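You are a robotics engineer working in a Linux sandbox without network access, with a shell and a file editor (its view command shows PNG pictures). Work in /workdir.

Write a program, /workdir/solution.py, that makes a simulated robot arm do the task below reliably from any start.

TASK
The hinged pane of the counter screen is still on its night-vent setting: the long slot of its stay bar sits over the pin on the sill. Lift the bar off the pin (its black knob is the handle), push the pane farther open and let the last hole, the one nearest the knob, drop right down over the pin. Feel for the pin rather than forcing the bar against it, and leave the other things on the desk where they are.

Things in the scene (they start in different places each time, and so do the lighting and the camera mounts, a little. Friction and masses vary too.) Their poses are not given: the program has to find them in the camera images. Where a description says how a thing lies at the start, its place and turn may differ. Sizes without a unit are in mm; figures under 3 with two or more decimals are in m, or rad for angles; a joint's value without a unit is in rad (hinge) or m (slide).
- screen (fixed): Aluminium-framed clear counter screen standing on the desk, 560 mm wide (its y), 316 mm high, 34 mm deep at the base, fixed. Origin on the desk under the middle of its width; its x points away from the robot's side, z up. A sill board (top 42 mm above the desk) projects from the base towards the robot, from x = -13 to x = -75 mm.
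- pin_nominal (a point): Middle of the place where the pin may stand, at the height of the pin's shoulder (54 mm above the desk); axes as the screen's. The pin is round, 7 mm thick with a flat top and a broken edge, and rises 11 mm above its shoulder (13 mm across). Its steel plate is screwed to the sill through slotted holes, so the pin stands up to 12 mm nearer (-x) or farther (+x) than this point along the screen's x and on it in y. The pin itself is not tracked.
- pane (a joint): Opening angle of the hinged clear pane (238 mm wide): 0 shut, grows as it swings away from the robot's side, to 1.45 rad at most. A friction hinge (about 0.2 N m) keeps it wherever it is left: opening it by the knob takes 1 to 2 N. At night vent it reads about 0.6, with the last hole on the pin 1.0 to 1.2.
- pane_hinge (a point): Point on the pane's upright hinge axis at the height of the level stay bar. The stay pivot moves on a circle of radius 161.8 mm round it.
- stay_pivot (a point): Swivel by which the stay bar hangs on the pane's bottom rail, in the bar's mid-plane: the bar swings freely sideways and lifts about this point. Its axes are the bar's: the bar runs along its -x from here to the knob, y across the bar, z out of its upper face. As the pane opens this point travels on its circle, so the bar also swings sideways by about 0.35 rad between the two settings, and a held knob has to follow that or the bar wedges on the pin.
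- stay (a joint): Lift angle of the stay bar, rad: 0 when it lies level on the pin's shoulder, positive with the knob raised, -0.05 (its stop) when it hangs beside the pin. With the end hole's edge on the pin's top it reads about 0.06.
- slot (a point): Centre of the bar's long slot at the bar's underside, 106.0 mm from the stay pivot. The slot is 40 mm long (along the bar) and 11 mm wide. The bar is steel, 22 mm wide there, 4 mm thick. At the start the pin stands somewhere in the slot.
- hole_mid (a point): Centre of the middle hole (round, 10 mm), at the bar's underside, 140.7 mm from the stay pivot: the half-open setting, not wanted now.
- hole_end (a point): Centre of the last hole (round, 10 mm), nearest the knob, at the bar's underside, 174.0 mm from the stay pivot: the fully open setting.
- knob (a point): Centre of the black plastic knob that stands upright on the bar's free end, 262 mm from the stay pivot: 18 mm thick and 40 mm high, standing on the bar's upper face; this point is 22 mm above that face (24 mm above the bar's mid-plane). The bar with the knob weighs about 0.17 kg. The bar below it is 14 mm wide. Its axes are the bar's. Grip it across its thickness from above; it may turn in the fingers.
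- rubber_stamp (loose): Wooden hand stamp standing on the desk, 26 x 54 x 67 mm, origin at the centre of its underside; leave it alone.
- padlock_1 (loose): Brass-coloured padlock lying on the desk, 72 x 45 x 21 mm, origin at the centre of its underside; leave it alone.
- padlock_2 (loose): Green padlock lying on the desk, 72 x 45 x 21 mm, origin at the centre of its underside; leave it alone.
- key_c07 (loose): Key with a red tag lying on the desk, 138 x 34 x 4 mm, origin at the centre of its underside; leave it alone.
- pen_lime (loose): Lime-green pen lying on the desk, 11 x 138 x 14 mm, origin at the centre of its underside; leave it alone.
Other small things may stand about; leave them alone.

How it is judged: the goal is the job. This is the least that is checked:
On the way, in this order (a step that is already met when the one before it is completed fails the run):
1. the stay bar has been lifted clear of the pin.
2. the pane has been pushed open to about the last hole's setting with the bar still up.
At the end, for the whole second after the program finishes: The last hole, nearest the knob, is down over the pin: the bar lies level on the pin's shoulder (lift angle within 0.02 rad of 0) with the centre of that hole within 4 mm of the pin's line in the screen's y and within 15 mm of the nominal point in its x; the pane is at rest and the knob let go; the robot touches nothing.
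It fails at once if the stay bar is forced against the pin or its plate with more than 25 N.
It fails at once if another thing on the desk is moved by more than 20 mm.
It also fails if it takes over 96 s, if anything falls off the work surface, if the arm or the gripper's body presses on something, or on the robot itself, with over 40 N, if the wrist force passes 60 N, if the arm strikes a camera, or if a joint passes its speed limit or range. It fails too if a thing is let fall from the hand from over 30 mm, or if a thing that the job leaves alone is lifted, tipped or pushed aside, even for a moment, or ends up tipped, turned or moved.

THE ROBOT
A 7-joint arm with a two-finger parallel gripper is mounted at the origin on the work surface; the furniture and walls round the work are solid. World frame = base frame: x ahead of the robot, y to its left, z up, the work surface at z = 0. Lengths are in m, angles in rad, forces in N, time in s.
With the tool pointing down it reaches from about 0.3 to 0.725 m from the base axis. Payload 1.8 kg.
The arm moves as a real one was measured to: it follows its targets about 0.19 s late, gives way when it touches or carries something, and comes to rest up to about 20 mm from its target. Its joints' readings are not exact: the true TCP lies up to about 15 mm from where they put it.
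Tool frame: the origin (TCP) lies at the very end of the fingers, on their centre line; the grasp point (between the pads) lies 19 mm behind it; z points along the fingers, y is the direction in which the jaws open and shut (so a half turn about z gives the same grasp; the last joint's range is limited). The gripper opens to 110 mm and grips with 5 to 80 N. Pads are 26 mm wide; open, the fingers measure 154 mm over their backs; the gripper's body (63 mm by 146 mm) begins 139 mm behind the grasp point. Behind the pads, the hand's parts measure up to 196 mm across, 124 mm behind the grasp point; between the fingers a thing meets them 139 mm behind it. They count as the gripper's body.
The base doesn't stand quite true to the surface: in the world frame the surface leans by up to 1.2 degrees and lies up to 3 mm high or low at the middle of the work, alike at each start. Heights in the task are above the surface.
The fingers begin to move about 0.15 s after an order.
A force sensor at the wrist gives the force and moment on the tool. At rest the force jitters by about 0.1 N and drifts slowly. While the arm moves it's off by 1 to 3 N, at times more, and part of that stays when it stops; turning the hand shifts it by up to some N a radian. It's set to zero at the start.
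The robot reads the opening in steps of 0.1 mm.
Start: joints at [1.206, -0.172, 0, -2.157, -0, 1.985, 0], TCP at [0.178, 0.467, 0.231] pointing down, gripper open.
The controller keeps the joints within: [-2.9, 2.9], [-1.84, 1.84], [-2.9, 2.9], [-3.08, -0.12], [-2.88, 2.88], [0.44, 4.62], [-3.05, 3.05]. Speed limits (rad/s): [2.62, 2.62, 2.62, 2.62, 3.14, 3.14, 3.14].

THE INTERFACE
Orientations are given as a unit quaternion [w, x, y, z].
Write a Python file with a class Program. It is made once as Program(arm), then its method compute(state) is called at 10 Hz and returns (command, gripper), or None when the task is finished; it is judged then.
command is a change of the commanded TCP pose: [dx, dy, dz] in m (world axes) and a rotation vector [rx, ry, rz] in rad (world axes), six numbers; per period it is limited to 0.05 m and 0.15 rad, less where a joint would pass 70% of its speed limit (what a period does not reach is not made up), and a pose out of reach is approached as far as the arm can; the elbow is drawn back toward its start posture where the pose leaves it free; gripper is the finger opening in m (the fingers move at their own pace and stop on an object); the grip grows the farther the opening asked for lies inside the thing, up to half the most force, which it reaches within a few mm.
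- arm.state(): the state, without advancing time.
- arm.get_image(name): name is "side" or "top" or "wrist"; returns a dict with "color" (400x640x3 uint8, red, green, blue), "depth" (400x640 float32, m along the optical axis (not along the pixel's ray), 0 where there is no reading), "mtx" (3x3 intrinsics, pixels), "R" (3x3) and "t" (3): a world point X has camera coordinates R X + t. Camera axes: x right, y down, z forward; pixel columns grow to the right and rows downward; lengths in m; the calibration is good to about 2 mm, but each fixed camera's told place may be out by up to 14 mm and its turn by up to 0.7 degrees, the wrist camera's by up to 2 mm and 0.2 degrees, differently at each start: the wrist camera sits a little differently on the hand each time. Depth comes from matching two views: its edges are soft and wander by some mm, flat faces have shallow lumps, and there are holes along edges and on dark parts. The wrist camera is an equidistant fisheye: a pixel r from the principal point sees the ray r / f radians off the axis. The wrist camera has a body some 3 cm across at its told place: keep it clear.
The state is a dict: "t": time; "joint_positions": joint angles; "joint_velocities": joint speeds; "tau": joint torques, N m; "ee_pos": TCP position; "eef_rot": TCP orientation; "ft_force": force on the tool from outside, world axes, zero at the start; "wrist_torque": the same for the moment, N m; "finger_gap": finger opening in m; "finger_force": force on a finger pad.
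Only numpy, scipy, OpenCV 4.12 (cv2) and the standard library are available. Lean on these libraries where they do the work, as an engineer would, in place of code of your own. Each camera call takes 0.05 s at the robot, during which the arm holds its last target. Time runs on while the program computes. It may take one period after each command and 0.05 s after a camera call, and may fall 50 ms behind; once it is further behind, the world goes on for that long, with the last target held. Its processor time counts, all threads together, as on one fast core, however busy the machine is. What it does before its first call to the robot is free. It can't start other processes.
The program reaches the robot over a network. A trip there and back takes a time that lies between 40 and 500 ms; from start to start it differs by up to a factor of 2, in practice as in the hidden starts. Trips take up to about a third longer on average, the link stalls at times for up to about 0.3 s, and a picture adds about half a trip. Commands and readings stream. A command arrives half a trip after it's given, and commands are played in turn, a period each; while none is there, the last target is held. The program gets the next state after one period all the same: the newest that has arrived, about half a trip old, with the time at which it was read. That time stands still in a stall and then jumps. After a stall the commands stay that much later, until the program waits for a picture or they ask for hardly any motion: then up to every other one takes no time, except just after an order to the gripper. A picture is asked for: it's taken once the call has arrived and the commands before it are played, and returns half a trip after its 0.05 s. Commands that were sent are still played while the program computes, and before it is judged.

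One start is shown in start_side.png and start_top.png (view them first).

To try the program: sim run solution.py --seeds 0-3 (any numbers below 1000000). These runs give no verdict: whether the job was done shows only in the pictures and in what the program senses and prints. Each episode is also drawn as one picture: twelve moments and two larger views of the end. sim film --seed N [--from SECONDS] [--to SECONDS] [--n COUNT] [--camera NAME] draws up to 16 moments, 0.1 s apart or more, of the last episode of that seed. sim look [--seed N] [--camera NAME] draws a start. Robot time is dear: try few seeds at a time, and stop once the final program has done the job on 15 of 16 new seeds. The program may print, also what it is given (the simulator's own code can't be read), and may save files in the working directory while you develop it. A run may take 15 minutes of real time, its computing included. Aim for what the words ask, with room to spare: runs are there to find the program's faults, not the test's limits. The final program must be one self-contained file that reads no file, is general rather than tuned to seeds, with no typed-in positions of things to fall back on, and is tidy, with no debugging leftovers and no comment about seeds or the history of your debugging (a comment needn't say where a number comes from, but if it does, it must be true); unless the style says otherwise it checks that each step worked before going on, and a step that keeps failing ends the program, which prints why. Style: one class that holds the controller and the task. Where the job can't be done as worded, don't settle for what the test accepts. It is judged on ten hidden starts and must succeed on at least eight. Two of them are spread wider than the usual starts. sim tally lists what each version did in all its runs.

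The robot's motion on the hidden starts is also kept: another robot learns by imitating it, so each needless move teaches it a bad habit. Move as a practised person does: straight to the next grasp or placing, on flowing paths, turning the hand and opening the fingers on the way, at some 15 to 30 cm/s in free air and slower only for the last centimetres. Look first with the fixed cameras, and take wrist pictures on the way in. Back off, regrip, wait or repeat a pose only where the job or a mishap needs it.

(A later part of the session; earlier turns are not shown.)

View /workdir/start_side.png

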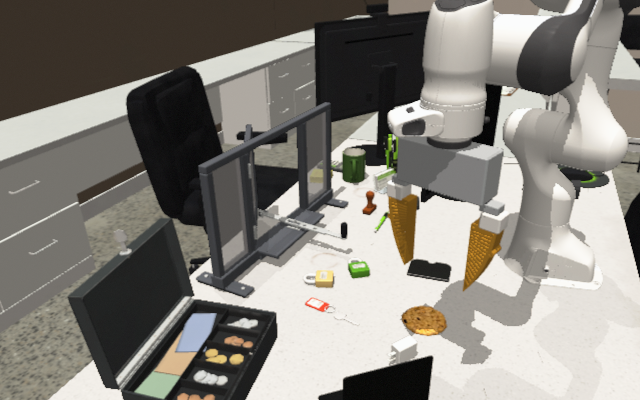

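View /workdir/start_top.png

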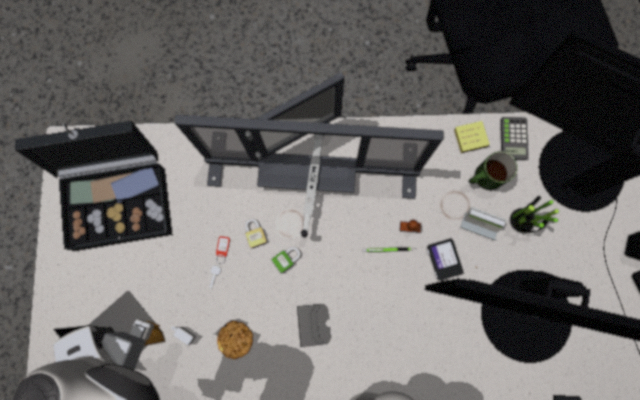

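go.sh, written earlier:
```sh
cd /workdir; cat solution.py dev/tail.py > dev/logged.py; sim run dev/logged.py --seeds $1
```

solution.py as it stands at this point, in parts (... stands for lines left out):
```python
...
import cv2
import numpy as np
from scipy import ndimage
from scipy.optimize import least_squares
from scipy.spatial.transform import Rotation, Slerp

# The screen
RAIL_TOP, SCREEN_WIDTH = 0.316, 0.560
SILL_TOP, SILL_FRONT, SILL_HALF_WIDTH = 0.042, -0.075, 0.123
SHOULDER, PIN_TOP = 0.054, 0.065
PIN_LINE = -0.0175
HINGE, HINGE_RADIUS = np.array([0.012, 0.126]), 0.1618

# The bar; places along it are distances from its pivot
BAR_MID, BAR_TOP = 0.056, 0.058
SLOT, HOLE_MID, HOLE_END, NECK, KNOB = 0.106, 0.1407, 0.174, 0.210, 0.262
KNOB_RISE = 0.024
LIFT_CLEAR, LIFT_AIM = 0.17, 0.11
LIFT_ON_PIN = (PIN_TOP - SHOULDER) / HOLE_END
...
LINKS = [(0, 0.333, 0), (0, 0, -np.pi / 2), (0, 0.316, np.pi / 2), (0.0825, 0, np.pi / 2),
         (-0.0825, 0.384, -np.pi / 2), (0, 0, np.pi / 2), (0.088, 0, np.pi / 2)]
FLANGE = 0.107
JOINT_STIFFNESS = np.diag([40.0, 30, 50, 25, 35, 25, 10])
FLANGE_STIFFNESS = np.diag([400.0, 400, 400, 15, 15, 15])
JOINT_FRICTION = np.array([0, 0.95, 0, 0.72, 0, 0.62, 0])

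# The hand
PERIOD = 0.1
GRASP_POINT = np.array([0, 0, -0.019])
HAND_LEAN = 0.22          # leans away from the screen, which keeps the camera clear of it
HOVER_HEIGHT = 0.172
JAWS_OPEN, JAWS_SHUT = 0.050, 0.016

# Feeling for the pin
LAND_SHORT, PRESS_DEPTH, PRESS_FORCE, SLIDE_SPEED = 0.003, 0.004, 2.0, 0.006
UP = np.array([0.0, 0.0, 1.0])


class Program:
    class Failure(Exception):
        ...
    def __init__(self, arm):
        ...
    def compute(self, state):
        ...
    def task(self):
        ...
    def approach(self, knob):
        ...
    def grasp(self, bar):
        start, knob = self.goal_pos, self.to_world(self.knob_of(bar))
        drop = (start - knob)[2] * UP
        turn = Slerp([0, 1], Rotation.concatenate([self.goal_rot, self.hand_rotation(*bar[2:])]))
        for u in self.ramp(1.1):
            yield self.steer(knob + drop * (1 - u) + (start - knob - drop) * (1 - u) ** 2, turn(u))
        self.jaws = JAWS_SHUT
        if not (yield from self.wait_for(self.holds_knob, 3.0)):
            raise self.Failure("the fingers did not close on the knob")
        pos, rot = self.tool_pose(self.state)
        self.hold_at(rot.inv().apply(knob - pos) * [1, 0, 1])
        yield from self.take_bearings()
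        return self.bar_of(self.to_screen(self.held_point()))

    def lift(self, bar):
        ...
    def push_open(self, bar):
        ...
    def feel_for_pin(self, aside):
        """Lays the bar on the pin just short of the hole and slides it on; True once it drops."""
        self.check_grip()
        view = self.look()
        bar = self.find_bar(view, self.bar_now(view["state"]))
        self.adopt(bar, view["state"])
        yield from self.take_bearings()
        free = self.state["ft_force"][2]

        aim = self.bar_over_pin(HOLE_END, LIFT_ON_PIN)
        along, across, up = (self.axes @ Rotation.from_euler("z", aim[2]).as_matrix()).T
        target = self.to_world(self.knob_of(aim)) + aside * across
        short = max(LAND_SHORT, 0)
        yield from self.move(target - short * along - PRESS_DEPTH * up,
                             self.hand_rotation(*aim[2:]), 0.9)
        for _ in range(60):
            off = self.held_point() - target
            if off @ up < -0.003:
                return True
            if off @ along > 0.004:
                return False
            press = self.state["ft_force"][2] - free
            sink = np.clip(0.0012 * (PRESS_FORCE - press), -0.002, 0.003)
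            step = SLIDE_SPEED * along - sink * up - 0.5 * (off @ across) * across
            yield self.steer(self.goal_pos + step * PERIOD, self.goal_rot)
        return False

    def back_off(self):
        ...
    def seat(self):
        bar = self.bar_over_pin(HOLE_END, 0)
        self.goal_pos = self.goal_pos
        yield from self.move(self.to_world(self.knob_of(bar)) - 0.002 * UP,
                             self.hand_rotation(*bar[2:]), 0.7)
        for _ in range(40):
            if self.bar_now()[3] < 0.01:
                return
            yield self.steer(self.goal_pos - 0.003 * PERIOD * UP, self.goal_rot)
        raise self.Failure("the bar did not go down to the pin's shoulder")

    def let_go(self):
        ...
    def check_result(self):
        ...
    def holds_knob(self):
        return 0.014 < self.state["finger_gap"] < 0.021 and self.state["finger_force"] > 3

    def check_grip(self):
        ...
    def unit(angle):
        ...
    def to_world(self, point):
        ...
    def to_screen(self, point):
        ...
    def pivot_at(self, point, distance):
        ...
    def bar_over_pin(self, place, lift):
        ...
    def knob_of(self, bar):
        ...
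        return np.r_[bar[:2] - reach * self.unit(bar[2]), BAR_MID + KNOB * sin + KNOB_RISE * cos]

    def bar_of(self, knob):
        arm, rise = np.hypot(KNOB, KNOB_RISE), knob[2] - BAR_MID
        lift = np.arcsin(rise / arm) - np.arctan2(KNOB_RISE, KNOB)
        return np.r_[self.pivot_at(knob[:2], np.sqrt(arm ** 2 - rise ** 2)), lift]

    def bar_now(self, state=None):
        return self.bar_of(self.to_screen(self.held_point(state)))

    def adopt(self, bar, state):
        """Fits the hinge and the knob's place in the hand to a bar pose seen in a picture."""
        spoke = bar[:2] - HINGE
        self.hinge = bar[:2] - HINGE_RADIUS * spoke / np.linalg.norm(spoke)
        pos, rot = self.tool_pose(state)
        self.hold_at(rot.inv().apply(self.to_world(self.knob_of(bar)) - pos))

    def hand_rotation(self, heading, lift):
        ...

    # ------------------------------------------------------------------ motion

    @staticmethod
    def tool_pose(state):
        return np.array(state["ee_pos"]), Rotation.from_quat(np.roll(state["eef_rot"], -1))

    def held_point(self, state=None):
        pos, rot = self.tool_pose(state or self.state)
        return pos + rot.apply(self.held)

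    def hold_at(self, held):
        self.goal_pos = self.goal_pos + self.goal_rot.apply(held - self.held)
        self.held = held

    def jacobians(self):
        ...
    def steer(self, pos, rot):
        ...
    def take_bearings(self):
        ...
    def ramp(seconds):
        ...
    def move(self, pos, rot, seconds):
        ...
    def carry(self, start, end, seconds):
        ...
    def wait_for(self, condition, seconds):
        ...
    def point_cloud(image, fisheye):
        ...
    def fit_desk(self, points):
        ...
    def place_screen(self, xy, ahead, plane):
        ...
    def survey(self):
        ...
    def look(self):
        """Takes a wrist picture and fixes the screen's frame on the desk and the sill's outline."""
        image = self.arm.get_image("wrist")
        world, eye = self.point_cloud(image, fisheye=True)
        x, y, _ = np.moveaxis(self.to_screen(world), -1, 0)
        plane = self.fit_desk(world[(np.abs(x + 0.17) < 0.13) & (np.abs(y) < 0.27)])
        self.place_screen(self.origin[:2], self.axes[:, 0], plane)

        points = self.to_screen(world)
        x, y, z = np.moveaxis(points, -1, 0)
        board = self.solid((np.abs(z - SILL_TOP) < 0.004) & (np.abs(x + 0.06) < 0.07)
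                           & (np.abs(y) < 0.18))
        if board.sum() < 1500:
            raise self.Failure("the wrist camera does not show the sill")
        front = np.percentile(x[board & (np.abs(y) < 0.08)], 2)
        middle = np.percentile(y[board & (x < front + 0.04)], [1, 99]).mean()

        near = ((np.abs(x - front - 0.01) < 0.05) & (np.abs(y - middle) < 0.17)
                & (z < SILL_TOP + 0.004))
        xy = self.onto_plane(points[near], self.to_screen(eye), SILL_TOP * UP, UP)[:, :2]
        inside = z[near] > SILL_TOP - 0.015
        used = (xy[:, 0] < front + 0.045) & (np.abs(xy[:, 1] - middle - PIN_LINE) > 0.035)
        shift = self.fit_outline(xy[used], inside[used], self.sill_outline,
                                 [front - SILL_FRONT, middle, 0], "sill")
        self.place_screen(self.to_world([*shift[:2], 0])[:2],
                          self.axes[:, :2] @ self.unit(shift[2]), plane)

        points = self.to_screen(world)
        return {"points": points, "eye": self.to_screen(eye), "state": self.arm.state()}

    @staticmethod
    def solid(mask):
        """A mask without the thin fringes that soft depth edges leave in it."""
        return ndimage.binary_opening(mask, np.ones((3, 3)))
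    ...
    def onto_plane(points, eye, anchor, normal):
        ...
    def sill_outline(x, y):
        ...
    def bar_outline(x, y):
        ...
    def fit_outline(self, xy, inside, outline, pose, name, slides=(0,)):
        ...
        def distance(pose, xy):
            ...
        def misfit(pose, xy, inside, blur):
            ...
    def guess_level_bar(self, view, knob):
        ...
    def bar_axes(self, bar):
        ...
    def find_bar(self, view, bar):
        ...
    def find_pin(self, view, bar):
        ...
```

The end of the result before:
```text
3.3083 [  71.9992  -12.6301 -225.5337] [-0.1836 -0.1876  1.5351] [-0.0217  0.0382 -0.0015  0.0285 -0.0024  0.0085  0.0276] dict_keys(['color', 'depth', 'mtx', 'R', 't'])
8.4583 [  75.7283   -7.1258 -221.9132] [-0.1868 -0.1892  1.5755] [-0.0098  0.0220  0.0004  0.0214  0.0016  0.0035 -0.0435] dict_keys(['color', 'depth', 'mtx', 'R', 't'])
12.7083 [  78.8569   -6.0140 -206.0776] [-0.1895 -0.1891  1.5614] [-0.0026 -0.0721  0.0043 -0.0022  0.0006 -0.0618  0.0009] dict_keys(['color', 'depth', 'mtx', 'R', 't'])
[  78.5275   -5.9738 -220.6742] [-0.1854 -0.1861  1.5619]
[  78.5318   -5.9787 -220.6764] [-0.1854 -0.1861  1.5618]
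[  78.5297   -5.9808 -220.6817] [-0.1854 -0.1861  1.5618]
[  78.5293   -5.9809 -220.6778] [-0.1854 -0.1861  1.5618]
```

```bash
cd /workdir; python3 - <<'E'
s=open('solution.py').read()
def rep(a,b):
    global s
    assert s.count(a)==1,a
    s=s.replace(a,b)
rep("np.array([0.012, 0.126])","np.array([-0.001, 0.120])")
rep("JAWS_OPEN, JAWS_SHUT = 0.050, 0.016","""JAWS_OPEN, JAWS_SHUT = 0.050, 0.013
CAMERA_POS = np.array([0.07853, -0.00598, -0.22068])       # wrist camera, in tool axes
CAMERA_ROT = Rotation.from_rotvec([-0.1854, -0.1861, 1.5618])""")
rep("""        bar = self.find_bar(view, self.bar_now(view["state"]))
        self.adopt(bar, view["state"])
""","""        pos, rot = view["tool"]
        bar = self.find_bar(view, self.bar_of(self.to_screen(pos + rot.apply(self.held))))
        self.adopt(bar, pos, rot)
""")
rep("""    def bar_now(self, state=None):
        return self.bar_of(self.to_screen(self.held_point(state)))

    def adopt(self, bar, state):""","""    def bar_now(self):
        return self.bar_of(self.to_screen(self.held_point()))

    def adopt(self, bar, pos, rot):""")
rep("""        pos, rot = self.tool_pose(state)
        self.hold_at(rot.inv().apply(self.to_world""","""        self.hold_at(rot.inv().apply(self.to_world""")
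rep("""    def held_point(self, state=None):
        pos, rot = self.tool_pose(state or self.state)""","""    def held_point(self):
        pos, rot = self.tool_pose(self.state)""")
rep("""        points = self.to_screen(world)
        return {"points": points, "eye": self.to_screen(eye), "state": self.arm.state()}""","""        rot = Rotation.from_matrix(image["R"].T) * CAMERA_ROT.inv()
        return {"points": self.to_screen(world), "eye": self.to_screen(eye),
                "tool": (eye - rot.apply(CAMERA_POS), rot)}""")
rep("""        self.goal_pos = self.goal_pos
""","")
rep("""        short = max(LAND_SHORT, 0)
        yield from self.move(target - short * along""","""        yield from self.move(target - LAND_SHORT * along""")
rep("0.014 < self.state","0.011 < self.state")
rep("""        return self.bar_of(self.to_screen(self.held_point()))

    def lift""","""        return self.bar_now()

    def lift""")
open('solution.py','w').write(s)
E
bash dev/go.sh 1-3; for f in $(ls -t dev/runs/*|head -3); do echo $f; python3 dev/show.py $f approach,grasp,lift,push_open,let_go; done
```

```text
seed 1: ran (27.07 s, 0.42 s of it while the program computed)
  peaks (forces smoothed over 0.04 s; joint_speed as a share of its limit): {'wrist_N': 13.65, 'joint_speed': 0.19}
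  printed:
    Done: the last hole is over the pin (1.1 mm off, lift -0.001).
    /workdir/dev/runs/3_1321.pkl
seed 2: ran (16.82 s, 0.28 s of it while the program computed)
  peaks (forces smoothed over 0.04 s; joint_speed as a share of its limit): {'wrist_N': 5.07, 'joint_speed': 0.19}
  printed:
    Done: the last hole is over the pin (0.3 mm off, lift -0.001).
    /workdir/dev/runs/1_1322.pkl
seed 3: ran (18.35 s, 0.32 s of it while the program computed)
  peaks (forces smoothed over 0.04 s; joint_speed as a share of its limit): {'wrist_N': 14.5, 'joint_speed': 0.21}
  printed:
    Done: the last hole is over the pin (1.8 mm off, lift -0.003).
    /workdir/dev/runs/2_1325.pkl
seed 1 drawn, picture: /workdir/pics/film_9_1.png
seed 2 drawn, picture: /workdir/pics/film_9_2.png
seed 3 drawn, picture: /workdir/pics/film_9_3.png
3 run
dev/runs/3_1321.pkl
 8.82 feel_for goal   -2.6    5.3   29.7 | at  -32.5   24.6   37.6 | d  132.8 side   0.4 lift 0.145 | F   -8.3    0.5   -0.9 | gap 14.7 40 | s [1.0 1.0 1.0]
 9.82 feel_for goal   -6.3    3.5   29.0 | at   -6.5    3.6   29.6 | d  163.0 side  -0.8 lift 0.114 | F   -7.3    0.4   -0.8 | gap 14.7 40 | s [1.0 0.2 1.0]
 9.92 feel_for goal   -5.9    3.2   27.4 | at   -6.5    3.6   29.6 | d  163.0 side  -0.8 lift 0.114 | F   -7.4    0.3   -0.9 | gap 14.7 40 | s [ 1.0 -0.6  1.0]
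10.03 feel_for goal   -5.2    2.7   25.2 | at   -6.5    3.7   29.6 | d  163.0 side  -0.8 lift 0.114 | F   -7.3    0.4   -0.9 | gap 14.7 40 | s [ 1.0 -1.0  1.0]
10.12 feel_for goal   -4.3    2.2   22.5 | at   -6.5    3.6   29.6 | d  163.0 side  -0.8 lift 0.114 | F   -7.3    0.5   -0.7 | gap 14.7 40 | s [ 1.0 -1.0  1.0]
10.22 feel_for goal   -3.5    1.6   19.6 | at   -6.5    3.6   29.6 | d  163.0 side  -0.8 lift 0.114 | F   -7.3    0.4   -0.9 | gap 14.7 40 | s [ 1.0 -1.0  1.0]
10.32 feel_for goal   -2.7    1.1   16.9 | at   -6.5    3.6   29.6 | d  163.0 side  -0.8 lift 0.114 | F   -7.3    0.4   -0.8 | gap 14.7 40 | s [ 1.0 -1.0  1.0]
10.43 feel_for goal   -2.0    0.6   14.7 | at   -6.5    3.6   29.6 | d  163.0 side  -0.8 lift 0.114 | F   -7.2    0.5   -0.8 | gap 14.7 40 | s [ 1.0 -1.0  1.0]
10.53 feel_for goal   -1.5    0.3   13.1 | at   -6.3    3.5   29.6 | d  163.2 side  -0.9 lift 0.114 | F   -7.7    0.5   -0.8 | gap 14.7 40 | s [ 1.0 -1.0  1.0]
10.62 feel_for goal   -1.3    0.1   12.5 | at   -5.7    3.0   29.4 | d  163.9 side  -0.9 lift 0.113 | F   -7.1    0.4   -1.1 | gap 14.7 40 | s [ 1.0 -1.0  1.0]
10.72 feel_for goal   -0.7    0.0   12.2 | at   -5.1    2.4   28.1 | d  164.8 side  -1.0 lift 0.108 | F   -7.4    0.4   -1.0 | gap 14.7 40 | s [ 1.0 -0.2  1.0]
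10.82 feel_for goal   -0.1   -0.1   12.0 | at   -4.8    1.8   25.6 | d  165.6 side  -1.2 lift 0.098 | F   -7.7    1.0   -0.7 | gap 14.7 40 | s [1.0 0.6 1.0]
10.93 feel_for goal    0.5   -0.1   11.8 | at   -4.3    1.3   22.7 | d  166.6 side  -1.2 lift 0.087 | F   -7.5    0.5   -0.8 | gap 14.7 40 | s [1.0 1.0 1.0]
11.03 feel_for goal    1.1   -0.2   11.6 | at   -3.7    0.9   19.7 | d  167.8 side  -1.2 lift 0.076 | F   -7.8    0.7   -0.7 | gap 14.7 40 | s [1.0 1.0 1.0]
11.12 feel_for goal    1.7   -0.2   11.3 | at   -2.9    0.6   17.1 | d  169.0 side  -1.0 lift 0.065 | F   -7.6    0.8   -1.0 | gap 14.7 40 | s [1.0 1.0 1.0]
11.22 feel_for goal    2.3   -0.2   11.5 | at   -2.7    0.4   16.0 | d  169.4 side  -1.0 lift 0.061 | F  -11.0    0.7    5.1 | gap 14.7 40 | s [1.0 1.0 0.2]
11.32 feel_for goal    2.9   -0.2   11.7 | at   -2.6    0.3   15.8 | d  169.5 side  -1.1 lift 0.061 | F  -11.1    0.7    5.2 | gap 14.7 40 | s [ 1.0  1.0 -0.6]
11.43 feel_for goal    3.5   -0.2   11.9 | at   -2.5    0.3   15.8 | d  169.5 side  -1.1 lift 0.061 | F  -11.0    0.8    4.7 | gap 14.7 40 | s [ 1.0  1.0 -1.0]
11.53 feel_for goal    4.1   -0.2   12.1 | at   -2.5    0.3   15.8 | d  169.5 side  -1.1 lift 0.061 | F  -11.2    0.8    4.7 | gap 14.7 40 | s [ 1.0  1.0 -1.0]
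11.62 feel_for goal    4.7   -0.2   12.3 | at   -2.5    0.3   15.8 | d  169.6 side  -1.1 lift 0.061 | F  -11.2    0.8    4.6 | gap 14.7 40 | s [ 1.0  1.0 -1.0]
11.72 feel_for goal    5.3   -0.2   12.5 | at   -2.5    0.2   15.8 | d  169.6 side  -1.1 lift 0.061 | F  -11.3    0.7    4.7 | gap 14.7 40 | s [ 1.0  1.0 -1.0]
11.82 feel_for goal    5.9   -0.2   12.7 | at   -2.5    0.2   15.9 | d  169.6 side  -1.1 lift 0.061 | F  -11.3    0.7    4.5 | gap 14.7 40 | s [ 1.0  1.0 -1.0]
11.93 feel_for goal    6.5   -0.2   12.9 | at   -2.4    0.2   15.9 | d  169.6 side  -1.1 lift 0.061 | F  -11.5    0.7    4.5 | gap 14.7 40 | s [ 1.0  1.0 -1.0]
12.03 feel_for goal    7.1   -0.2   13.1 | at   -2.3    0.2   16.0 | d  169.7 side  -1.1 lift 0.061 | F  -10.6    0.4    3.2 | gap 14.7 40 | s [ 1.0  1.0 -1.0]
12.12 feel_for goal    7.7   -0.2   13.1 | at   -1.9   -0.0   16.2 | d  170.1 side  -1.1 lift 0.062 | F   -9.3    0.4    1.4 | gap 14.7 40 | s [ 1.0  1.0 -1.0]
12.22 feel_for goal    8.3   -0.2   12.9 | at   -1.2   -0.3   16.0 | d  170.8 side  -1.1 lift 0.061 | F   -7.8    0.6   -0.3 | gap 14.7 40 | s [ 1.0  1.0 -1.0]
12.32 feel_for goal    8.9   -0.2   12.7 | at   -0.2   -0.4   15.1 | d  172.0 side  -0.8 lift 0.058 | F   -7.7    0.5   -0.6 | gap 14.7 40 | s [ 1.0  1.0 -0.9]
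12.43 feel_for goal    9.5   -0.2   12.6 | at    0.9   -0.2   14.2 | d  173.2 side  -0.4 lift 0.055 | F   -8.0    0.7   -0.2 | gap 14.7 40 | s [ 1.0  1.0 -1.0]
12.53 feel_for goal   10.1   -0.2   12.4 | at    2.0    0.0   13.9 | d  174.4 side   0.1 lift 0.053 | F   -8.1    0.9   -0.1 | gap 14.7 40 | s [ 1.0  1.0 -1.0]
12.62 feel_for goal   10.7   -0.2   12.2 | at    3.0    0.2   14.0 | d  175.4 side   0.5 lift 0.054 | F   -8.0    1.1   -0.2 | gap 14.7 40 | s [ 1.0  1.0 -1.0]
12.72 feel_for goal   11.3   -0.2   12.1 | at    3.8    0.4   14.2 | d  176.1 side   0.8 lift 0.054 | F   -9.0    1.0   -0.0 | gap 14.7 40 | s [ 1.0  1.0 -1.0]
12.82 feel_for goal   11.9   -0.2   12.0 | at    3.8    0.3   14.0 | d  176.1 side   0.8 lift 0.054 | F   -9.3    1.3    0.3 | gap 14.7 40 | s [ 1.0  1.0 -1.0]
12.93 feel_for goal   12.5   -0.2   11.9 | at    3.8    0.3   14.0 | d  176.2 side   0.8 lift 0.054 | F   -9.4    1.0    0.4 | gap 14.7 40 | s [ 1.0  1.0 -1.0]
13.03 feel_for goal   13.1   -0.2   11.8 | at    3.9    0.3   13.9 | d  176.2 side   0.8 lift 0.053 | F  -10.0    1.1    0.8 | gap 14.7 40 | s [ 1.0  1.0 -1.0]
13.12 feel_for goal   13.7   -0.2   11.8 | at    3.9    0.3   13.8 | d  176.3 side   0.8 lift 0.053 | F  -10.1    1.1    1.1 | gap 14.7 40 | s [ 1.0  1.0 -1.0]
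13.22 feel_for goal   14.3   -0.2   11.8 | at    4.0    0.2   13.8 | d  176.3 side   0.8 lift 0.053 | F  -10.8    1.0    1.4 | gap 14.7 40 | s [ 1.0  1.0 -1.0]
13.32 feel_for goal   14.9   -0.2   11.9 | at    4.0    0.2   13.7 | d  176.4 side   0.8 lift 0.053 | F  -11.0    1.0    1.6 | gap 14.7 40 | s [ 1.0  1.0 -1.0]
13.43 feel_for goal   15.5   -0.2   11.9 | at    4.0    0.2   13.7 | d  176.4 side   0.8 lift 0.053 | F  -11.2    1.0    1.7 | gap 14.7 40 | s [ 1.0  1.0 -1.0]
13.52 feel_for goal   16.1   -0.2   12.0 | at    4.0    0.2   13.7 | d  176.4 side   0.8 lift 0.052 | F  -11.6    1.2    2.2 | gap 14.7 40 | s [ 1.0  1.0 -1.0]
13.62 feel_for goal   16.7   -0.2   12.1 | at    4.1    0.2   13.7 | d  176.5 side   0.8 lift 0.052 | F  -11.6    1.0    2.3 | gap 14.7 40 | s [ 1.0  1.0 -1.0]
13.72 feel_for goal   17.3   -0.2   12.2 | at    4.1    0.1   13.7 | d  176.5 side   0.8 lift 0.052 | F  -12.1    1.1    2.3 | gap 14.7 40 | s [ 1.0  1.0 -1.0]
13.82 feel_for goal   17.9   -0.2   12.3 | at    4.1    0.1   13.7 | d  176.5 side   0.8 lift 0.052 | F  -12.3    1.1    2.2 | gap 14.7 40 | s [ 1.0  1.0 -1.0]
13.93 feel_for goal   18.5   -0.2   12.5 | at    4.2    0.1   13.7 | d  176.6 side   0.8 lift 0.052 | F  -12.6    1.2    2.4 | gap 14.7 40 | s [ 1.0  1.0 -1.0]
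14.03 feel_for goal   19.1   -0.2   12.6 | at    4.2    0.1   13.7 | d  176.6 side   0.8 lift 0.052 | F  -12.7    0.9    2.5 | gap 14.7 40 | s [ 1.0  1.0 -1.0]
14.12 feel_for goal   19.7   -0.2   12.8 | at    4.2    0.1   13.7 | d  176.6 side   0.8 lift 0.052 | F  -12.9    1.0    2.6 | gap 14.7 40 | s [ 1.0  1.0 -1.0]
14.22 feel_for goal   20.3   -0.2   12.9 | at    4.3    0.1   13.7 | d  176.6 side   0.8 lift 0.052 | F  -13.2    1.1    2.7 | gap 14.7 40 | s [ 1.0  1.0 -1.0]
14.32 feel_for goal   20.9   -0.2   13.1 | at    4.3    0.0   13.7 | d  176.7 side   0.8 lift 0.052 | F  -13.4    1.1    2.8 | gap 14.7 40 | s [ 1.0  1.0 -1.0]
14.43 feel_for goal   21.5   -0.2   13.3 | at    4.3    0.0   13.7 | d  176.7 side   0.7 lift 0.052 | F  -13.6    1.0    2.7 | gap 14.7 40 | s [ 1.0  1.0 -1.0]
14.53 feel_for goal   22.1   -0.2   13.4 | at    4.4    0.0   13.7 | d  176.7 side   0.7 lift 0.052 | F  -14.0    1.2    2.8 | gap 14.7 40 | s [ 1.0  1.0 -1.0]
14.62 feel_for goal   22.7   -0.2   13.6 | at    4.4   -0.0   13.7 | d  176.8 side   0.7 lift 0.053 | F  -14.0    1.1    2.7 | gap 14.7 40 | s [ 1.0  1.0 -1.0]
14.72 feel_for goal   23.3   -0.2   13.8 | at    4.4   -0.0   13.7 | d  176.8 side   0.7 lift 0.053 | F  -14.3    1.1    2.9 | gap 14.7 40 | s [ 1.0  1.0 -1.0]
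14.82 feel_for goal   23.9   -0.2   14.0 | at    4.5   -0.0   13.7 | d  176.8 side   0.7 lift 0.053 | F  -14.5    0.9    3.1 | gap 14.7 40 | s [ 1.0  1.0 -1.0]
14.93 feel_for goal   24.5   -0.2   14.2 | at    4.5   -0.1   13.7 | d  176.9 side   0.7 lift 0.053 | F  -14.7    1.0    3.0 | gap 14.7 40 | s [ 1.0  1.0 -1.0]
15.02 feel_for goal   25.1   -0.2   14.4 | at    4.5   -0.1   13.7 | d  176.9 side   0.7 lift 0.053 | F  -14.9    0.8    3.0 | gap 14.7 40 | s [ 1.0  1.0 -1.0]
15.12 feel_for goal   25.7   -0.2   14.6 | at    4.6   -0.1   13.8 | d  176.9 side   0.7 lift 0.053 | F  -15.1    0.9    3.1 | gap 14.7 40 | s [ 1.0  1.0 -1.0]
15.22 feel_for goal   26.3   -0.1   14.8 | at    4.6   -0.1   13.8 | d  177.0 side   0.7 lift 0.053 | F  -15.3    1.0    3.0 | gap 14.7 40 | s [ 1.0  1.0 -1.0]
15.32 feel_for goal   26.9   -0.1   15.0 | at    4.6   -0.1   13.8 | d  177.0 side   0.7 lift 0.053 | F  -15.4    0.9    2.9 | gap 14.7 40 | s [ 1.0  1.0 -1.0]
15.43 feel_for goal   27.5   -0.1   15.2 | at    4.6   -0.1   13.8 | d  177.0 side   0.7 lift 0.053 | F  -15.5    0.8    3.1 | gap 14.7 40 | s [ 1.0  1.0 -1.0]
15.53 feel_for goal   28.1   -0.1   15.3 | at    4.7   -0.2   13.8 | d  177.1 side   0.7 lift 0.053 | F  -15.9    1.0    3.0 | gap 14.7 40 | s [ 1.0  1.0 -1.0]
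15.62 feel_for goal   28.7   -0.1   15.5 | at    4.7   -0.2   13.8 | d  177.1 side   0.7 lift 0.053 | F  -16.0    0.8    2.8 | gap 14.7 40 | s [ 1.0  1.0 -1.0]
15.72 feel_for goal   29.3   -0.1   15.7 | at    4.7   -0.2   13.8 | d  177.1 side   0.7 lift 0.053 | F  -16.2    0.8    2.9 | gap 14.7 40 | s [ 1.0  1.0 -1.0]
15.82 feel_for goal   29.9   -0.1   15.8 | at    4.8   -0.2   13.8 | d  177.1 side   0.7 lift 0.053 | F  -16.5    1.1    2.8 | gap 14.7 40 | s [ 1.0  1.0 -1.0]
15.93 feel_for goal   30.5   -0.0   16.0 | at    4.8   -0.2   13.8 | d  177.2 side   0.7 lift 0.053 | F  -16.8    1.0    2.8 | gap 14.7 40 | s [ 1.0  1.0 -1.0]
16.02 feel_for goal   31.1   -0.0   16.2 | at    4.8   -0.3   13.8 | d  177.2 side   0.7 lift 0.053 | F  -17.0    0.9    3.0 | gap 14.7 40 | s [ 1.0  1.0 -1.0]
16.12 feel_for goal   31.7   -0.0   16.4 | at    4.9   -0.3   13.8 | d  177.2 side   0.7 lift 0.053 | F  -17.2    0.9    2.9 | gap 14.7 40 | s [ 1.0  1.0 -1.0]
16.23 feel_for goal   32.3    0.0   16.5 | at    4.9   -0.3   13.8 | d  177.3 side   0.7 lift 0.053 | F  -17.5    0.9    3.0 | gap 14.7 40 | s [ 1.0  1.0 -1.0]
16.32 feel_for goal   32.9    0.0   16.7 | at    4.9   -0.3   13.9 | d  177.3 side   0.7 lift 0.053 | F  -17.4    0.8    3.0 | gap 14.7 40 | s [ 1.0  1.0 -1.0]
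16.42 feel_for goal   33.5    0.1   16.9 | at    5.0   -0.3   13.9 | d  177.3 side   0.7 lift 0.053 | F  -17.7    0.9    2.9 | gap 14.7 40 | s [ 1.0  1.0 -1.0]
16.52 feel_for goal   34.1    0.1   17.1 | at    5.0   -0.3   13.9 | d  177.4 side   0.7 lift 0.053 | F  -18.0    0.8    2.8 | gap 14.7 40 | s [ 1.0  1.0 -1.0]
16.62 feel_for goal   34.7    0.1   17.2 | at    5.0   -0.4   13.9 | d  177.4 side   0.7 lift 0.053 | F  -18.1    0.8    3.0 | gap 14.7 40 | s [ 1.0  1.0 -1.0]
16.73 back_off goal   33.3    0.3   17.6 | at    5.1   -0.4   13.9 | d  177.4 side   0.7 lift 0.053 | F  -18.5    0.9    3.1 | gap 14.7 40 | s [ 0.2  0.2 -1.0]
16.82 back_off goal   29.6    0.7   18.7 | at    5.1   -0.4   13.9 | d  177.4 side   0.7 lift 0.053 | F  -18.6    0.8    2.9 | gap 14.7 40 | s [-0.6 -0.6 -1.0]
16.93 back_off goal   24.2    1.2   20.2 | at    5.1   -0.4   13.9 | d  177.5 side   0.7 lift 0.053 | F  -18.8    0.8    3.0 | gap 14.7 40 | s [-1.0 -1.0 -1.0]
17.02 back_off goal   17.9    1.9   22.0 | at    5.2   -0.4   13.9 | d  177.5 side   0.7 lift 0.053 | F  -18.9    0.8    3.1 | gap 14.7 40 | s [-1.0 -1.0 -1.0]
17.12 back_off goal   11.2    2.6   23.9 | at    5.2   -0.4   13.9 | d  177.5 side   0.7 lift 0.053 | F  -19.2    0.9    3.2 | gap 14.7 40 | s [-1.0 -1.0 -1.0]
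17.23 back_off goal    4.8    3.3   25.7 | at    5.2   -0.4   13.9 | d  177.6 side   0.7 lift 0.053 | F  -19.4    0.9    3.0 | gap 14.7 40 | s [-1.0 -1.0 -1.0]
17.32 back_off goal   -0.6    3.9   27.2 | at    5.2   -0.5   13.9 | d  177.6 side   0.7 lift 0.053 | F  -19.3    0.8    2.9 | gap 14.7 40 | s [-1.0 -1.0 -1.0]
17.43 back_off goal   -4.3    4.3   28.2 | at    5.2   -0.5   13.9 | d  177.6 side   0.6 lift 0.053 | F  -18.7    0.7    2.8 | gap 14.7 40 | s [-1.0 -1.0 -1.0]
17.52 back_off goal   -5.7    4.4   28.6 | at    5.1   -0.5   13.9 | d  177.5 side   0.6 lift 0.053 | F  -17.6    0.6    2.7 | gap 14.7 40 | s [-1.0 -1.0 -1.0]
17.62 feel_for goal   -5.5    4.5   28.7 | at    5.2   -0.3   14.1 | d  177.5 side   0.7 lift 0.054 | F  -14.4    0.6   -0.2 | gap 14.7 40 | s [-1.0 -1.0 -1.0]
18.61 feel_for goal    1.2    4.0   27.2 | at    1.3    4.2   27.7 | d  171.2 side   2.0 lift 0.107 | F   -4.4    0.5   -2.6 | gap 14.7 40 | s [-1.0 -1.0 -0.2]
18.71 feel_for goal    1.0    3.7   25.8 | at    1.3    4.1   27.8 | d  171.2 side   2.0 lift 0.107 | F   -4.5    0.3   -2.5 | gap 14.7 40 | s [-1.0 -1.0  0.6]
18.81 feel_for goal    0.6    3.1   23.8 | at    1.3    4.1   27.7 | d  171.2 side   2.0 lift 0.107 | F   -4.4    0.4   -2.6 | gap 14.7 40 | s [-1.0 -1.0  1.0]
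18.91 feel_for goal    0.2    2.5   21.4 | at    1.3    4.2   27.7 | d  171.2 side   2.0 lift 0.107 | F   -4.4    0.3   -2.6 | gap 14.7 40 | s [-1.0 -1.0  1.0]
19.01 feel_for goal   -0.2    1.8   18.9 | at    1.3    4.2   27.7 | d  171.2 side   2.0 lift 0.107 | F   -4.5    0.3   -2.4 | gap 14.7 40 | s [-1.0 -1.0  1.0]
19.11 feel_for goal   -0.6    1.2   16.5 | at    1.3    4.1   27.7 | d  171.2 side   2.0 lift 0.107 | F   -4.6    0.3   -2.5 | gap 14.7 40 | s [-1.0 -1.0  1.0]
19.21 feel_for goal   -1.0    0.7   14.4 | at    1.3    4.2   27.7 | d  171.2 side   2.0 lift 0.107 | F   -4.5    0.4   -2.6 | gap 14.7 40 | s [-1.0 -1.0  1.0]
19.31 feel_for goal   -1.2    0.3   13.0 | at    1.2    4.2   27.7 | d  171.1 side   2.0 lift 0.106 | F   -4.1    0.2   -2.4 | gap 14.7 40 | s [-1.0 -1.0  1.0]
< truncated lines 109-148 >
...2.9  29.5 255.5 105.7] guess [132.6  30.6 261.4 106.0] err 0.08 origin [656.2 109.7  12.4]
25.4167 bar [131.7  28.1 265.9  -0.8] guess [130.9  26.7 261.2   0.0] err 0.09 origin [655.7 109.5  12.8]
pin [-37.2 -18.3] hinge [ -1.1 120.1] held [ -7.4  -0.8 -22.4]
dev/runs/2_1325.pkl
 8.53 feel_for goal   -2.7    2.7   29.7 | at  -22.8   10.5   35.2 | d  145.0 side  -2.4 lift 0.136 | F   -1.3   -2.2   -1.1 | gap 14.7 40 | s [1.0 1.0 1.0]
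 9.35 feel_for goal   -6.9    1.0   28.7 | at   -7.1    1.1   29.3 | d  162.6 side  -2.4 lift 0.113 | F   -1.6   -1.8   -0.8 | gap 14.7 40 | s [1.0 0.2 1.0]
 9.45 feel_for goal   -6.3    1.0   27.2 | at   -7.1    1.1   29.3 | d  162.6 side  -2.4 lift 0.113 | F   -1.5   -2.1   -0.8 | gap 14.7 40 | s [ 1.0 -0.6  1.0]
 9.55 feel_for goal   -5.6    0.8   24.9 | at   -7.1    1.1   29.3 | d  162.6 side  -2.5 lift 0.113 | F   -1.6   -1.8   -0.8 | gap 14.7 40 | s [ 1.0 -1.0  1.0]
 9.65 feel_for goal   -4.7    0.7   22.3 | at   -7.1    1.1   29.3 | d  162.6 side  -2.4 lift 0.113 | F   -1.5   -2.0   -1.0 | gap 14.7 40 | s [ 1.0 -1.0  1.0]
 9.75 feel_for goal   -3.7    0.5   19.5 | at   -7.1    1.1   29.3 | d  162.6 side  -2.4 lift 0.113 | F   -1.3   -1.9   -0.7 | gap 14.7 40 | s [ 1.0 -1.0  1.0]
 9.85 feel_for goal   -2.8    0.4   16.9 | at   -7.1    1.0   29.3 | d  162.6 side  -2.5 lift 0.113 | F   -1.4   -1.7   -0.8 | gap 14.7 40 | s [ 1.0 -1.0  1.0]
 9.95 feel_for goal   -2.0    0.3   14.6 | at   -6.8    0.6   29.3 | d  162.9 side  -2.6 lift 0.113 | F   -1.6   -1.9   -0.6 | gap 14.7 40 | s [ 1.0 -1.0  1.0]
10.05 feel_for goal   -1.5    0.2   13.1 | at   -6.1    0.3   28.9 | d  163.6 side  -2.7 lift 0.111 | F   -1.4   -1.6   -0.7 | gap 14.7 40 | s [ 1.0 -1.0  1.0]
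10.15 feel_for goal   -1.3    0.1   12.5 | at   -5.5    0.2   27.4 | d  164.5 side  -2.4 lift 0.105 | F   -1.5   -1.8   -0.7 | gap 14.7 40 | s [ 1.0 -1.0  1.0]
10.25 feel_for goal   -0.7    0.1   12.3 | at   -5.1    0.3   24.9 | d  165.5 side  -2.1 lift 0.095 | F   -1.6   -2.2   -0.9 | gap 14.7 40 | s [ 1.0 -0.2  1.0]
10.35 feel_for goal   -0.1    0.1   12.0 | at   -4.4    0.4   22.0 | d  166.7 side  -1.7 lift 0.084 | F   -1.9   -1.9   -0.7 | gap 14.7 40 | s [1.0 0.6 1.0]
10.45 feel_for goal    0.5    0.1   11.8 | at   -3.5    0.4   19.2 | d  168.1 side  -1.4 lift 0.074 | F   -2.1   -1.7   -0.7 | gap 14.7 40 | s [1.0 1.0 1.0]
10.55 feel_for goal    1.1    0.1   11.6 | at   -2.6    0.3   16.6 | d  169.4 side  -1.0 lift 0.064 | F   -1.6   -1.5   -0.4 | gap 14.7 40 | s [1.0 1.0 1.0]
10.65 feel_for goal    1.7    0.1   11.8 | at   -2.3    0.2   15.4 | d  169.8 side  -1.0 lift 0.059 | F   -4.5   -1.3    4.1 | gap 14.7 40 | s [1.0 1.0 0.2]
10.75 feel_for goal    2.3    0.1   12.0 | at   -2.2    0.0   15.2 | d  169.9 side  -1.1 lift 0.058 | F   -4.3   -1.5    3.8 | gap 14.7 40 | s [ 1.0  1.0 -0.6]
10.85 feel_for goal    2.9    0.1   12.2 | at   -2.2    0.0   15.3 | d  170.0 side  -1.1 lift 0.058 | F   -4.1   -1.6    3.6 | gap 14.7 40 | s [ 1.0  1.0 -1.0]
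10.95 feel_for goal    3.5    0.1   12.4 | at   -2.2    0.0   15.3 | d  170.0 side  -1.1 lift 0.059 | F   -4.3   -1.3    3.4 | gap 14.7 40 | s [ 1.0  1.0 -1.0]
11.05 feel_for goal    4.1    0.1   12.6 | at   -2.2    0.0   15.3 | d  170.0 side  -1.1 lift 0.059 | F   -4.3   -1.5    3.6 | gap 14.7 40 | s [ 1.0  1.0 -1.0]
11.15 feel_for goal    4.7    0.1   12.8 | at   -2.1    0.0   15.4 | d  170.0 side  -1.1 lift 0.059 | F   -4.3   -1.7    3.4 | gap 14.7 40 | s [ 1.0  1.0 -1.0]
11.25 feel_for goal    5.3    0.1   13.0 | at   -2.1    0.0   15.4 | d  170.0 side  -1.1 lift 0.059 | F   -4.5   -1.4    3.3 | gap 14.7 40 | s [ 1.0  1.0 -1.0]
11.35 feel_for goal    5.9    0.1   13.2 | at   -2.1   -0.0   15.4 | d  170.1 side  -1.1 lift 0.059 | F   -4.6   -1.4    3.0 | gap 14.7 40 | s [ 1.0  1.0 -1.0]
11.45 feel_for goal    6.5    0.1   13.3 | at   -2.0   -0.0   15.5 | d  170.1 side  -1.1 lift 0.059 | F   -4.0   -1.4    2.1 | gap 14.7 40 | s [ 1.0  1.0 -1.0]
11.55 feel_for goal    7.1    0.2   13.2 | at   -1.4   -0.2   15.6 | d  170.7 side  -1.0 lift 0.060 | F   -2.6   -1.8    0.1 | gap 14.7 40 | s [ 1.0  1.0 -0.8]
11.65 feel_for goal    7.7    0.2   13.0 | at   -0.4   -0.1   15.1 | d  171.8 side  -0.6 lift 0.058 | F   -1.7   -1.7   -0.5 | gap 14.7 40 | s [ 1.0  1.0 -0.5]
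11.75 feel_for goal    8.3    0.2   12.7 | at    0.9    0.3   14.5 | d  173.2 side  -0.0 lift 0.056 | F   -1.8   -1.6   -0.8 | gap 14.7 40 | s [ 1.0  1.0 -0.0]
11.85 feel_for goal    8.9    0.1   12.5 | at    2.1    0.5   14.2 | d  174.4 side   0.5 lift 0.054 | F   -1.8   -1.5   -0.7 | gap 14.7 40 | s [1.0 1.0 0.4]
11.94 feel_for goal    9.5    0.1   12.3 | at    3.0    0.7   14.2 | d  175.3 side   0.8 lift 0.054 | F   -1.7   -1.2   -0.5 | gap 14.7 40 | s [1.0 1.0 0.8]
12.05 feel_for goal   10.1    0.1   12.1 | at    3.8    0.8   14.3 | d  176.1 side   1.1 lift 0.055 | F   -2.5   -1.5   -0.4 | gap 14.7 40 | s [1.0 1.0 1.0]
12.15 feel_for goal   10.7    0.1   12.0 | at    3.8    0.7   14.1 | d  176.2 side   1.0 lift 0.054 | F   -2.8   -1.4    0.2 | gap 14.7 40 | s [1.0 1.0 1.0]
12.24 feel_for goal   11.3    0.0   11.9 | at    3.9    0.7   14.0 | d  176.2 side   1.0 lift 0.054 | F   -3.0   -1.4    0.3 | gap 14.7 40 | s [1.0 1.0 1.0]
12.35 feel_for goal   11.9    0.0   11.8 | at    4.0    0.6   13.9 | d  176.3 side   1.0 lift 0.053 | F   -3.3   -1.4    0.5 | gap 14.7 40 | s [1.0 1.0 1.0]
12.45 feel_for goal   12.5   -0.0   11.8 | at    4.0    0.6   13.8 | d  176.4 side   1.0 lift 0.053 | F   -3.9   -1.6    1.0 | gap 14.7 40 | s [1.0 1.0 0.8]
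12.55 feel_for goal   13.1   -0.0   11.8 | at    4.0    0.5   13.6 | d  176.4 side   1.0 lift 0.052 | F   -4.5   -1.5    1.3 | gap 14.7 40 | s [1.0 1.0 0.5]
12.64 seat     goal   12.4   -0.0   11.0 | at    4.1    0.5   13.5 | d  176.5 side   1.0 lift 0.052 | F   -4.6   -1.5    1.5 | gap 14.7 40 | s [0.2 0.2 1.0]
12.75 seat     goal   10.5   -0.0    9.0 | at    4.1    0.4   13.3 | d  176.5 side   0.9 lift 0.051 | F   -5.3   -1.6    1.9 | gap 14.7 40 | s [-0.6 -0.6  1.0]
12.85 seat     goal    7.9   -0.0    6.3 | at    4.1    0.4   13.3 | d  176.6 side   0.9 lift 0.051 | F   -5.8   -1.4    2.3 | gap 14.7 40 | s [-1.0 -1.0  1.0]
12.95 seat     goal    5.1    0.0    3.4 | at    4.2    0.3   13.3 | d  176.6 side   0.9 lift 0.051 | F   -6.1   -1.3    2.4 | gap 14.7 40 | s [-1.0 -1.0  1.0]
13.05 seat     goal    2.6    0.0    0.7 | at    4.2    0.3   13.2 | d  176.7 side   0.9 lift 0.051 | F   -6.6   -1.2    2.9 | gap 14.7 40 | s [-1.0 -1.0  1.0]
13.15 seat     goal    0.7    0.0   -1.2 | at    4.3    0.3   13.2 | d  176.7 side   0.9 lift 0.051 | F   -6.8   -1.3    2.9 | gap 14.7 40 | s [-1.0 -1.0  1.0]
13.25 seat     goal   -0.1    0.0   -2.0 | at    4.2    0.3   13.2 | d  176.7 side   0.9 lift 0.051 | F   -6.7   -1.4    3.1 | gap 14.7 40 | s [-1.0 -1.0  1.0]
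13.35 seat     goal   -0.1    0.0   -2.3 | at    4.2    0.2   12.8 | d  176.7 side   0.9 lift 0.049 | F   -7.1   -1.5    6.4 | gap 14.7 40 | s [-0.3 -1.0  1.0]
13.45 seat     goal   -0.1    0.0   -2.6 | at    4.0    0.2   12.5 | d  176.6 side   0.8 lift 0.048 | F   -6.4   -1.4    7.0 | gap 14.7 40 | s [ 0.3 -1.0  1.0]
13.55 seat     goal   -0.1    0.0   -2.9 | at    3.9    0.3   12.2 | d  176.5 side   0.9 lift 0.047 | F   -5.7   -1.5    7.6 | gap 14.7 40 | s [ 1.0 -1.0  1.0]
13.65 seat     goal   -0.1    0.0   -3.2 | at    3.8    0.5   11.9 | d  176.4 side   1.0 lift 0.046 | F   -4.3   -1.6    8.6 | gap 14.7 40 | s [ 1.0 -1.0  1.0]
13.75 seat     goal   -0.1    0.0   -3.5 | at    3.7    0.6   11.8 | d  176.3 side   1.0 lift 0.045 | F   -4.3   -1.9    9.3 | gap 14.7 40 | s [ 1.0 -1.0  1.0]
13.85 seat     goal   -0.1    0.1   -3.8 | at    3.6    0.7   11.6 | d  176.3 side   1.1 lift 0.045 | F   -3.7   -2.0    9.2 | gap 14.7 40 | s [ 1.0 -1.0  1.0]
13.95 seat     goal   -0.1    0.1   -4.1 | at    3.6    0.7   11.5 | d  176.3 side   1.1 lift 0.044 | F   -4.6   -1.4   11.0 | gap 14.7 40 | s [ 1.0 -1.0  1.0]
14.05 seat     goal   -0.1    0.1   -4.4 | at    3.6    0.7   11.4 | d  176.3 side   1.1 lift 0.043 | F   -4.3   -1.4   10.5 | gap 14.7 40 | s [ 1.0 -1.0  1.0]
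14.15 seat     goal   -0.1    0.1   -4.7 | at    3.6    0.7   11.3 | d  176.3 side   1.1 lift 0.043 | F   -4.3   -1.3   10.4 | gap 14.7 40 | s [ 1.0 -1.0  1.0]
14.25 seat     goal   -0.1    0.1   -5.0 | at    3.6    0.7   11.3 | d  176.3 side   1.1 lift 0.043 | F   -4.4   -1.2   10.7 | gap 14.7 40 | s [ 1.0 -1.0  1.0]
14.35 seat     goal   -0.1    0.1   -5.3 | at    3.6    0.7   11.3 | d  176.3 side   1.1 lift 0.043 | F   -4.4   -1.5   10.8 | gap 14.7 40 | s [ 1.0 -1.0  1.0]
14.45 seat     goal   -0.2    0.1   -5.6 | at    3.6    0.7   11.3 | d  176.3 side   1.1 lift 0.043 | F   -4.6   -1.1   11.0 | gap 14.7 40 | s [ 1.0 -1.0  1.0]
14.55 seat     goal   -0.2    0.1   -5.9 | at    3.2    0.6   10.7 | d  176.0 side   0.9 lift 0.041 | F    1.0   -1.6   -0.9 | gap 14.7 40 | s [ 1.0 -1.0  1.0]
14.64 seat     goal   -0.2    0.1   -6.2 | at    1.7    0.9    5.4 | d  175.2 side   0.9 lift 0.021 | F   -0.5   -2.0   -1.1 | gap 14.7 40 | s [ 1.0 -1.0  1.0]
16.15          goal  -15.0   -0.2   61.5 | at    1.0    1.2    2.9 | d  174.7 side   1.0 lift 0.011 | F    0.0   -1.6   -1.1 | gap 50.0 0 | s [-1.0 -1.0 -1.0]
3.725 bar [ 74.2 -23.6 -44.0  -4.1] guess [ 74.8 -24.1 -46.5   0.0] err 0.13 origin [613.9  69.8  15.5]
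9.1583 bar [111.6   4.4 156.9 116.3] guess [113.2   5.3 156.6 117.9] err 0.09 origin [615.4  68.4  13.9]
16.7833 bar [125.4  18.4 208.3  -2.9] guess [123.8  17.7 209.4   0.0] err 0.10 origin [614.8  68.3  14.3]
pin [-46.4 -18.5] hinge [ -1.3 120.3] held [ -6.9   0.7 -17.2]
dev/runs/1_1322.pkl
 8.89 feel_for goal   -2.5    4.1   30.0 | at  -33.9   22.9   37.6 | d  131.8 side  -1.3 lift 0.145 | F   -3.9   -1.0   -0.7 | gap 14.7 40 | s [1.0 1.0 1.0]
 9.89 feel_for goal   -5.7    2.1   29.0 | at   -5.9    2.1   29.6 | d  163.7 side  -1.6 lift 0.114 | F   -3.3   -1.2   -0.7 | gap 14.7 40 | s [1.0 0.2 1.0]
 9.99 feel_for goal   -5.3    1.9   27.4 | at   -5.9    2.1   29.6 | d  163.7 side  -1.6 lift 0.114 | F   -3.3   -1.2   -0.6 | gap 14.7 40 | s [ 1.0 -0.6  1.0]
10.09 feel_for goal   -4.7    1.6   25.1 | at   -5.9    2.1   29.6 | d  163.7 side  -1.6 lift 0.114 | F   -3.3   -1.4   -0.6 | gap 14.7 40 | s [ 1.0 -1.0  1.0]
10.18 feel_for goal   -4.0    1.3   22.5 | at   -5.9    2.1   29.6 | d  163.7 side  -1.6 lift 0.114 | F   -3.5   -1.4   -0.6 | gap 14.7 40 | s [ 1.0 -1.0  1.0]
10.29 feel_for goal   -3.2    1.0   19.6 | at   -5.9    2.1   29.6 | d  163.7 side  -1.7 lift 0.114 | F   -3.4   -1.2   -0.8 | gap 14.7 40 | s [ 1.0 -1.0  1.0]
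10.39 feel_for goal   -2.5    0.7   16.9 | at   -5.9    2.1   29.6 | d  163.7 side  -1.6 lift 0.114 | F   -3.3   -1.1   -0.6 | gap 14.7 40 | s [ 1.0 -1.0  1.0]
10.49 feel_for goal   -1.9    0.4   14.7 | at   -5.9    2.1   29.6 | d  163.7 side  -1.7 lift 0.114 | F   -3.5   -1.3   -0.8 | gap 14.7 40 | s [ 1.0 -1.0  1.0]
10.59 feel_for goal   -1.5    0.2   13.1 | at   -5.7    1.9   29.6 | d  163.8 side  -1.7 lift 0.114 | F   -3.5   -1.2   -0.5 | gap 14.7 40 | s [ 1.0 -1.0  1.0]
10.69 feel_for goal   -1.3    0.2   12.5 | at   -5.1    1.3   29.4 | d  164.5 side  -1.9 lift 0.113 | F   -2.9   -0.9   -0.3 | gap 14.7 40 | s [ 1.0 -1.0  1.0]
10.79 feel_for goal   -0.7    0.1   12.3 | at   -4.6    0.7   28.1 | d  165.3 side  -2.0 lift 0.108 | F   -3.4   -1.2   -0.5 | gap 14.7 40 | s [ 1.0 -0.2  1.0]
10.89 feel_for goal   -0.1    0.1   12.1 | at   -4.4    0.4   25.6 | d  166.0 side  -2.1 lift 0.098 | F   -3.6   -1.2   -0.2 | gap 14.7 40 | s [1.0 0.6 1.0]
10.99 feel_for goal    0.5    0.1   11.9 | at   -4.1    0.2   22.7 | d  166.9 side  -1.9 lift 0.087 | F   -3.3   -1.4   -0.5 | gap 14.7 40 | s [1.0 1.0 1.0]
11.09 feel_for goal    1.1    0.1   11.7 | at   -3.4    0.1   19.8 | d  168.0 side  -1.7 lift 0.076 | F   -3.7   -0.9   -0.3 | gap 14.7 40 | s [1.0 1.0 1.0]
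11.19 feel_for goal    1.7    0.1   11.5 | at   -2.7   -0.1   17.1 | d  169.2 side  -1.4 lift 0.066 | F   -3.6   -1.0   -0.1 | gap 14.7 40 | s [1.0 1.0 1.0]
11.29 feel_for goal    2.3    0.1   11.4 | at   -2.1   -0.2   15.1 | d  170.1 side  -1.2 lift 0.058 | F   -3.6   -0.7   -0.1 | gap 14.7 40 | s [1.0 1.0 1.0]
11.39 feel_for goal    2.9    0.2   11.3 | at   -1.8   -0.2   13.7 | d  170.6 side  -1.1 lift 0.053 | F   -4.7   -1.1    1.1 | gap 14.7 40 | s [1.0 1.0 0.7]
11.49 feel_for goal    3.5    0.2   11.1 | at   -1.3   -0.2   13.6 | d  171.1 side  -0.9 lift 0.052 | F   -3.7   -1.0   -0.3 | gap 14.7 40 | s [1.0 1.0 0.8]
11.59 seat     goal    3.3    0.2   10.4 | at   -0.9   -0.1   13.4 | d  171.5 side  -0.8 lift 0.051 | F   -3.6   -1.0   -0.4 | gap 14.7 40 | s [0.2 0.2 1.0]
11.69 seat     goal    2.8    0.1    8.5 | at   -0.8   -0.2   13.2 | d  171.7 side  -0.8 lift 0.050 | F   -3.9   -1.1   -0.3 | gap 14.7 40 | s [-0.6 -0.6  1.0]
11.78 seat     goal    2.1    0.1    6.0 | at   -0.5   -0.3   13.0 | d  172.0 side  -0.7 lift 0.050 | F   -3.6   -1.0   -0.1 | gap 14.7 40 | s [-1.0 -1.0  1.0]
11.89 seat     goal    1.3    0.1    3.2 | at    0.1   -0.3   12.9 | d  172.6 side  -0.6 lift 0.049 | F   -3.7   -1.0   -0.2 | gap 14.7 40 | s [-1.0 -1.0  1.0]
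11.99 seat     goal    0.6    0.1    0.6 | at    0.7   -0.2   12.8 | d  173.2 side  -0.3 lift 0.049 | F   -3.8   -0.9    0.1 | gap 14.7 40 | s [-1.0 -1.0  1.0]
12.09 seat     goal    0.1    0.0   -1.3 | at    1.2   -0.0   12.6 | d  173.8 side  -0.1 lift 0.048 | F   -4.4   -0.9    0.3 | gap 14.7 40 | s [-1.0 -1.0  1.0]
12.19 seat     goal   -0.1    0.0   -2.0 | at    1.2   -0.0   12.3 | d  173.8 side  -0.1 lift 0.047 | F   -4.5   -0.7    0.5 | gap 14.7 40 | s [-1.0 -1.0  1.0]
12.29 seat     goal   -0.1    0.0   -2.3 | at    1.3    0.0   12.3 | d  173.8 side  -0.0 lift 0.047 | F   -4.9   -0.9    0.3 | gap 14.7 40 | s [-0.4 -1.0  1.0]
12.39 seat     goal   -0.1    0.0   -2.6 | at    1.3    0.0   11.9 | d  174.0 side   0.0 lift 0.045 | F   -5.5   -0.8    1.9 | gap 14.7 40 | s [ 0.2 -1.0  1.0]
12.49 seat     goal   -0.1    0.0   -2.9 | at    1.0    0.4    9.9 | d  173.9 side   0.2 lift 0.038 | F   -5.4   -1.2    1.7 | gap 14.7 40 | s [ 0.9 -1.0  1.0]
12.59 seat     goal   -0.1    0.0   -3.2 | at    0.6    0.7    7.4 | d  173.9 side   0.4 lift 0.028 | F   -5.3   -1.0    1.3 | gap 14.7 40 | s [ 1.0 -1.0  1.0]
12.69 seat     goal   -0.1    0.1   -3.5 | at    0.3    0.9    4.5 | d  173.8 side   0.5 lift 0.017 | F   -4.6   -1.0    1.3 | gap 14.7 40 | s [ 1.0 -1.0  1.0]
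14.39          goal  -15.1    0.1   64.6 | at    3.3    0.4    0.1 | d  177.3 side   1.2 lift 0.000 | F   -1.6   -1.2   -0.8 | gap 50.0 0 | s [-1.0 -1.0 -1.0]
3.8167 bar [ 69.9 -27.0 -76.7  -3.8] guess [ 77.5 -28.1 -78.7   0.0] err 0.13 origin [636.7  92.2  13.4]
9.7083 bar [122.9  16.3 225.2 117.7] guess [124.6  18.0 227.8 117.6] err 0.07 origin [637.9  88.9  11.9]
15.2 bar [133.9  30.9 285.6  -1.1] guess [134.1  31.3 287.2   0.0] err 0.10 origin [637.6  89.0  12.1]
pin [-32.8 -18.0] hinge [ -1.1 120.1] held [ -7.5   0.7 -19.5]
```

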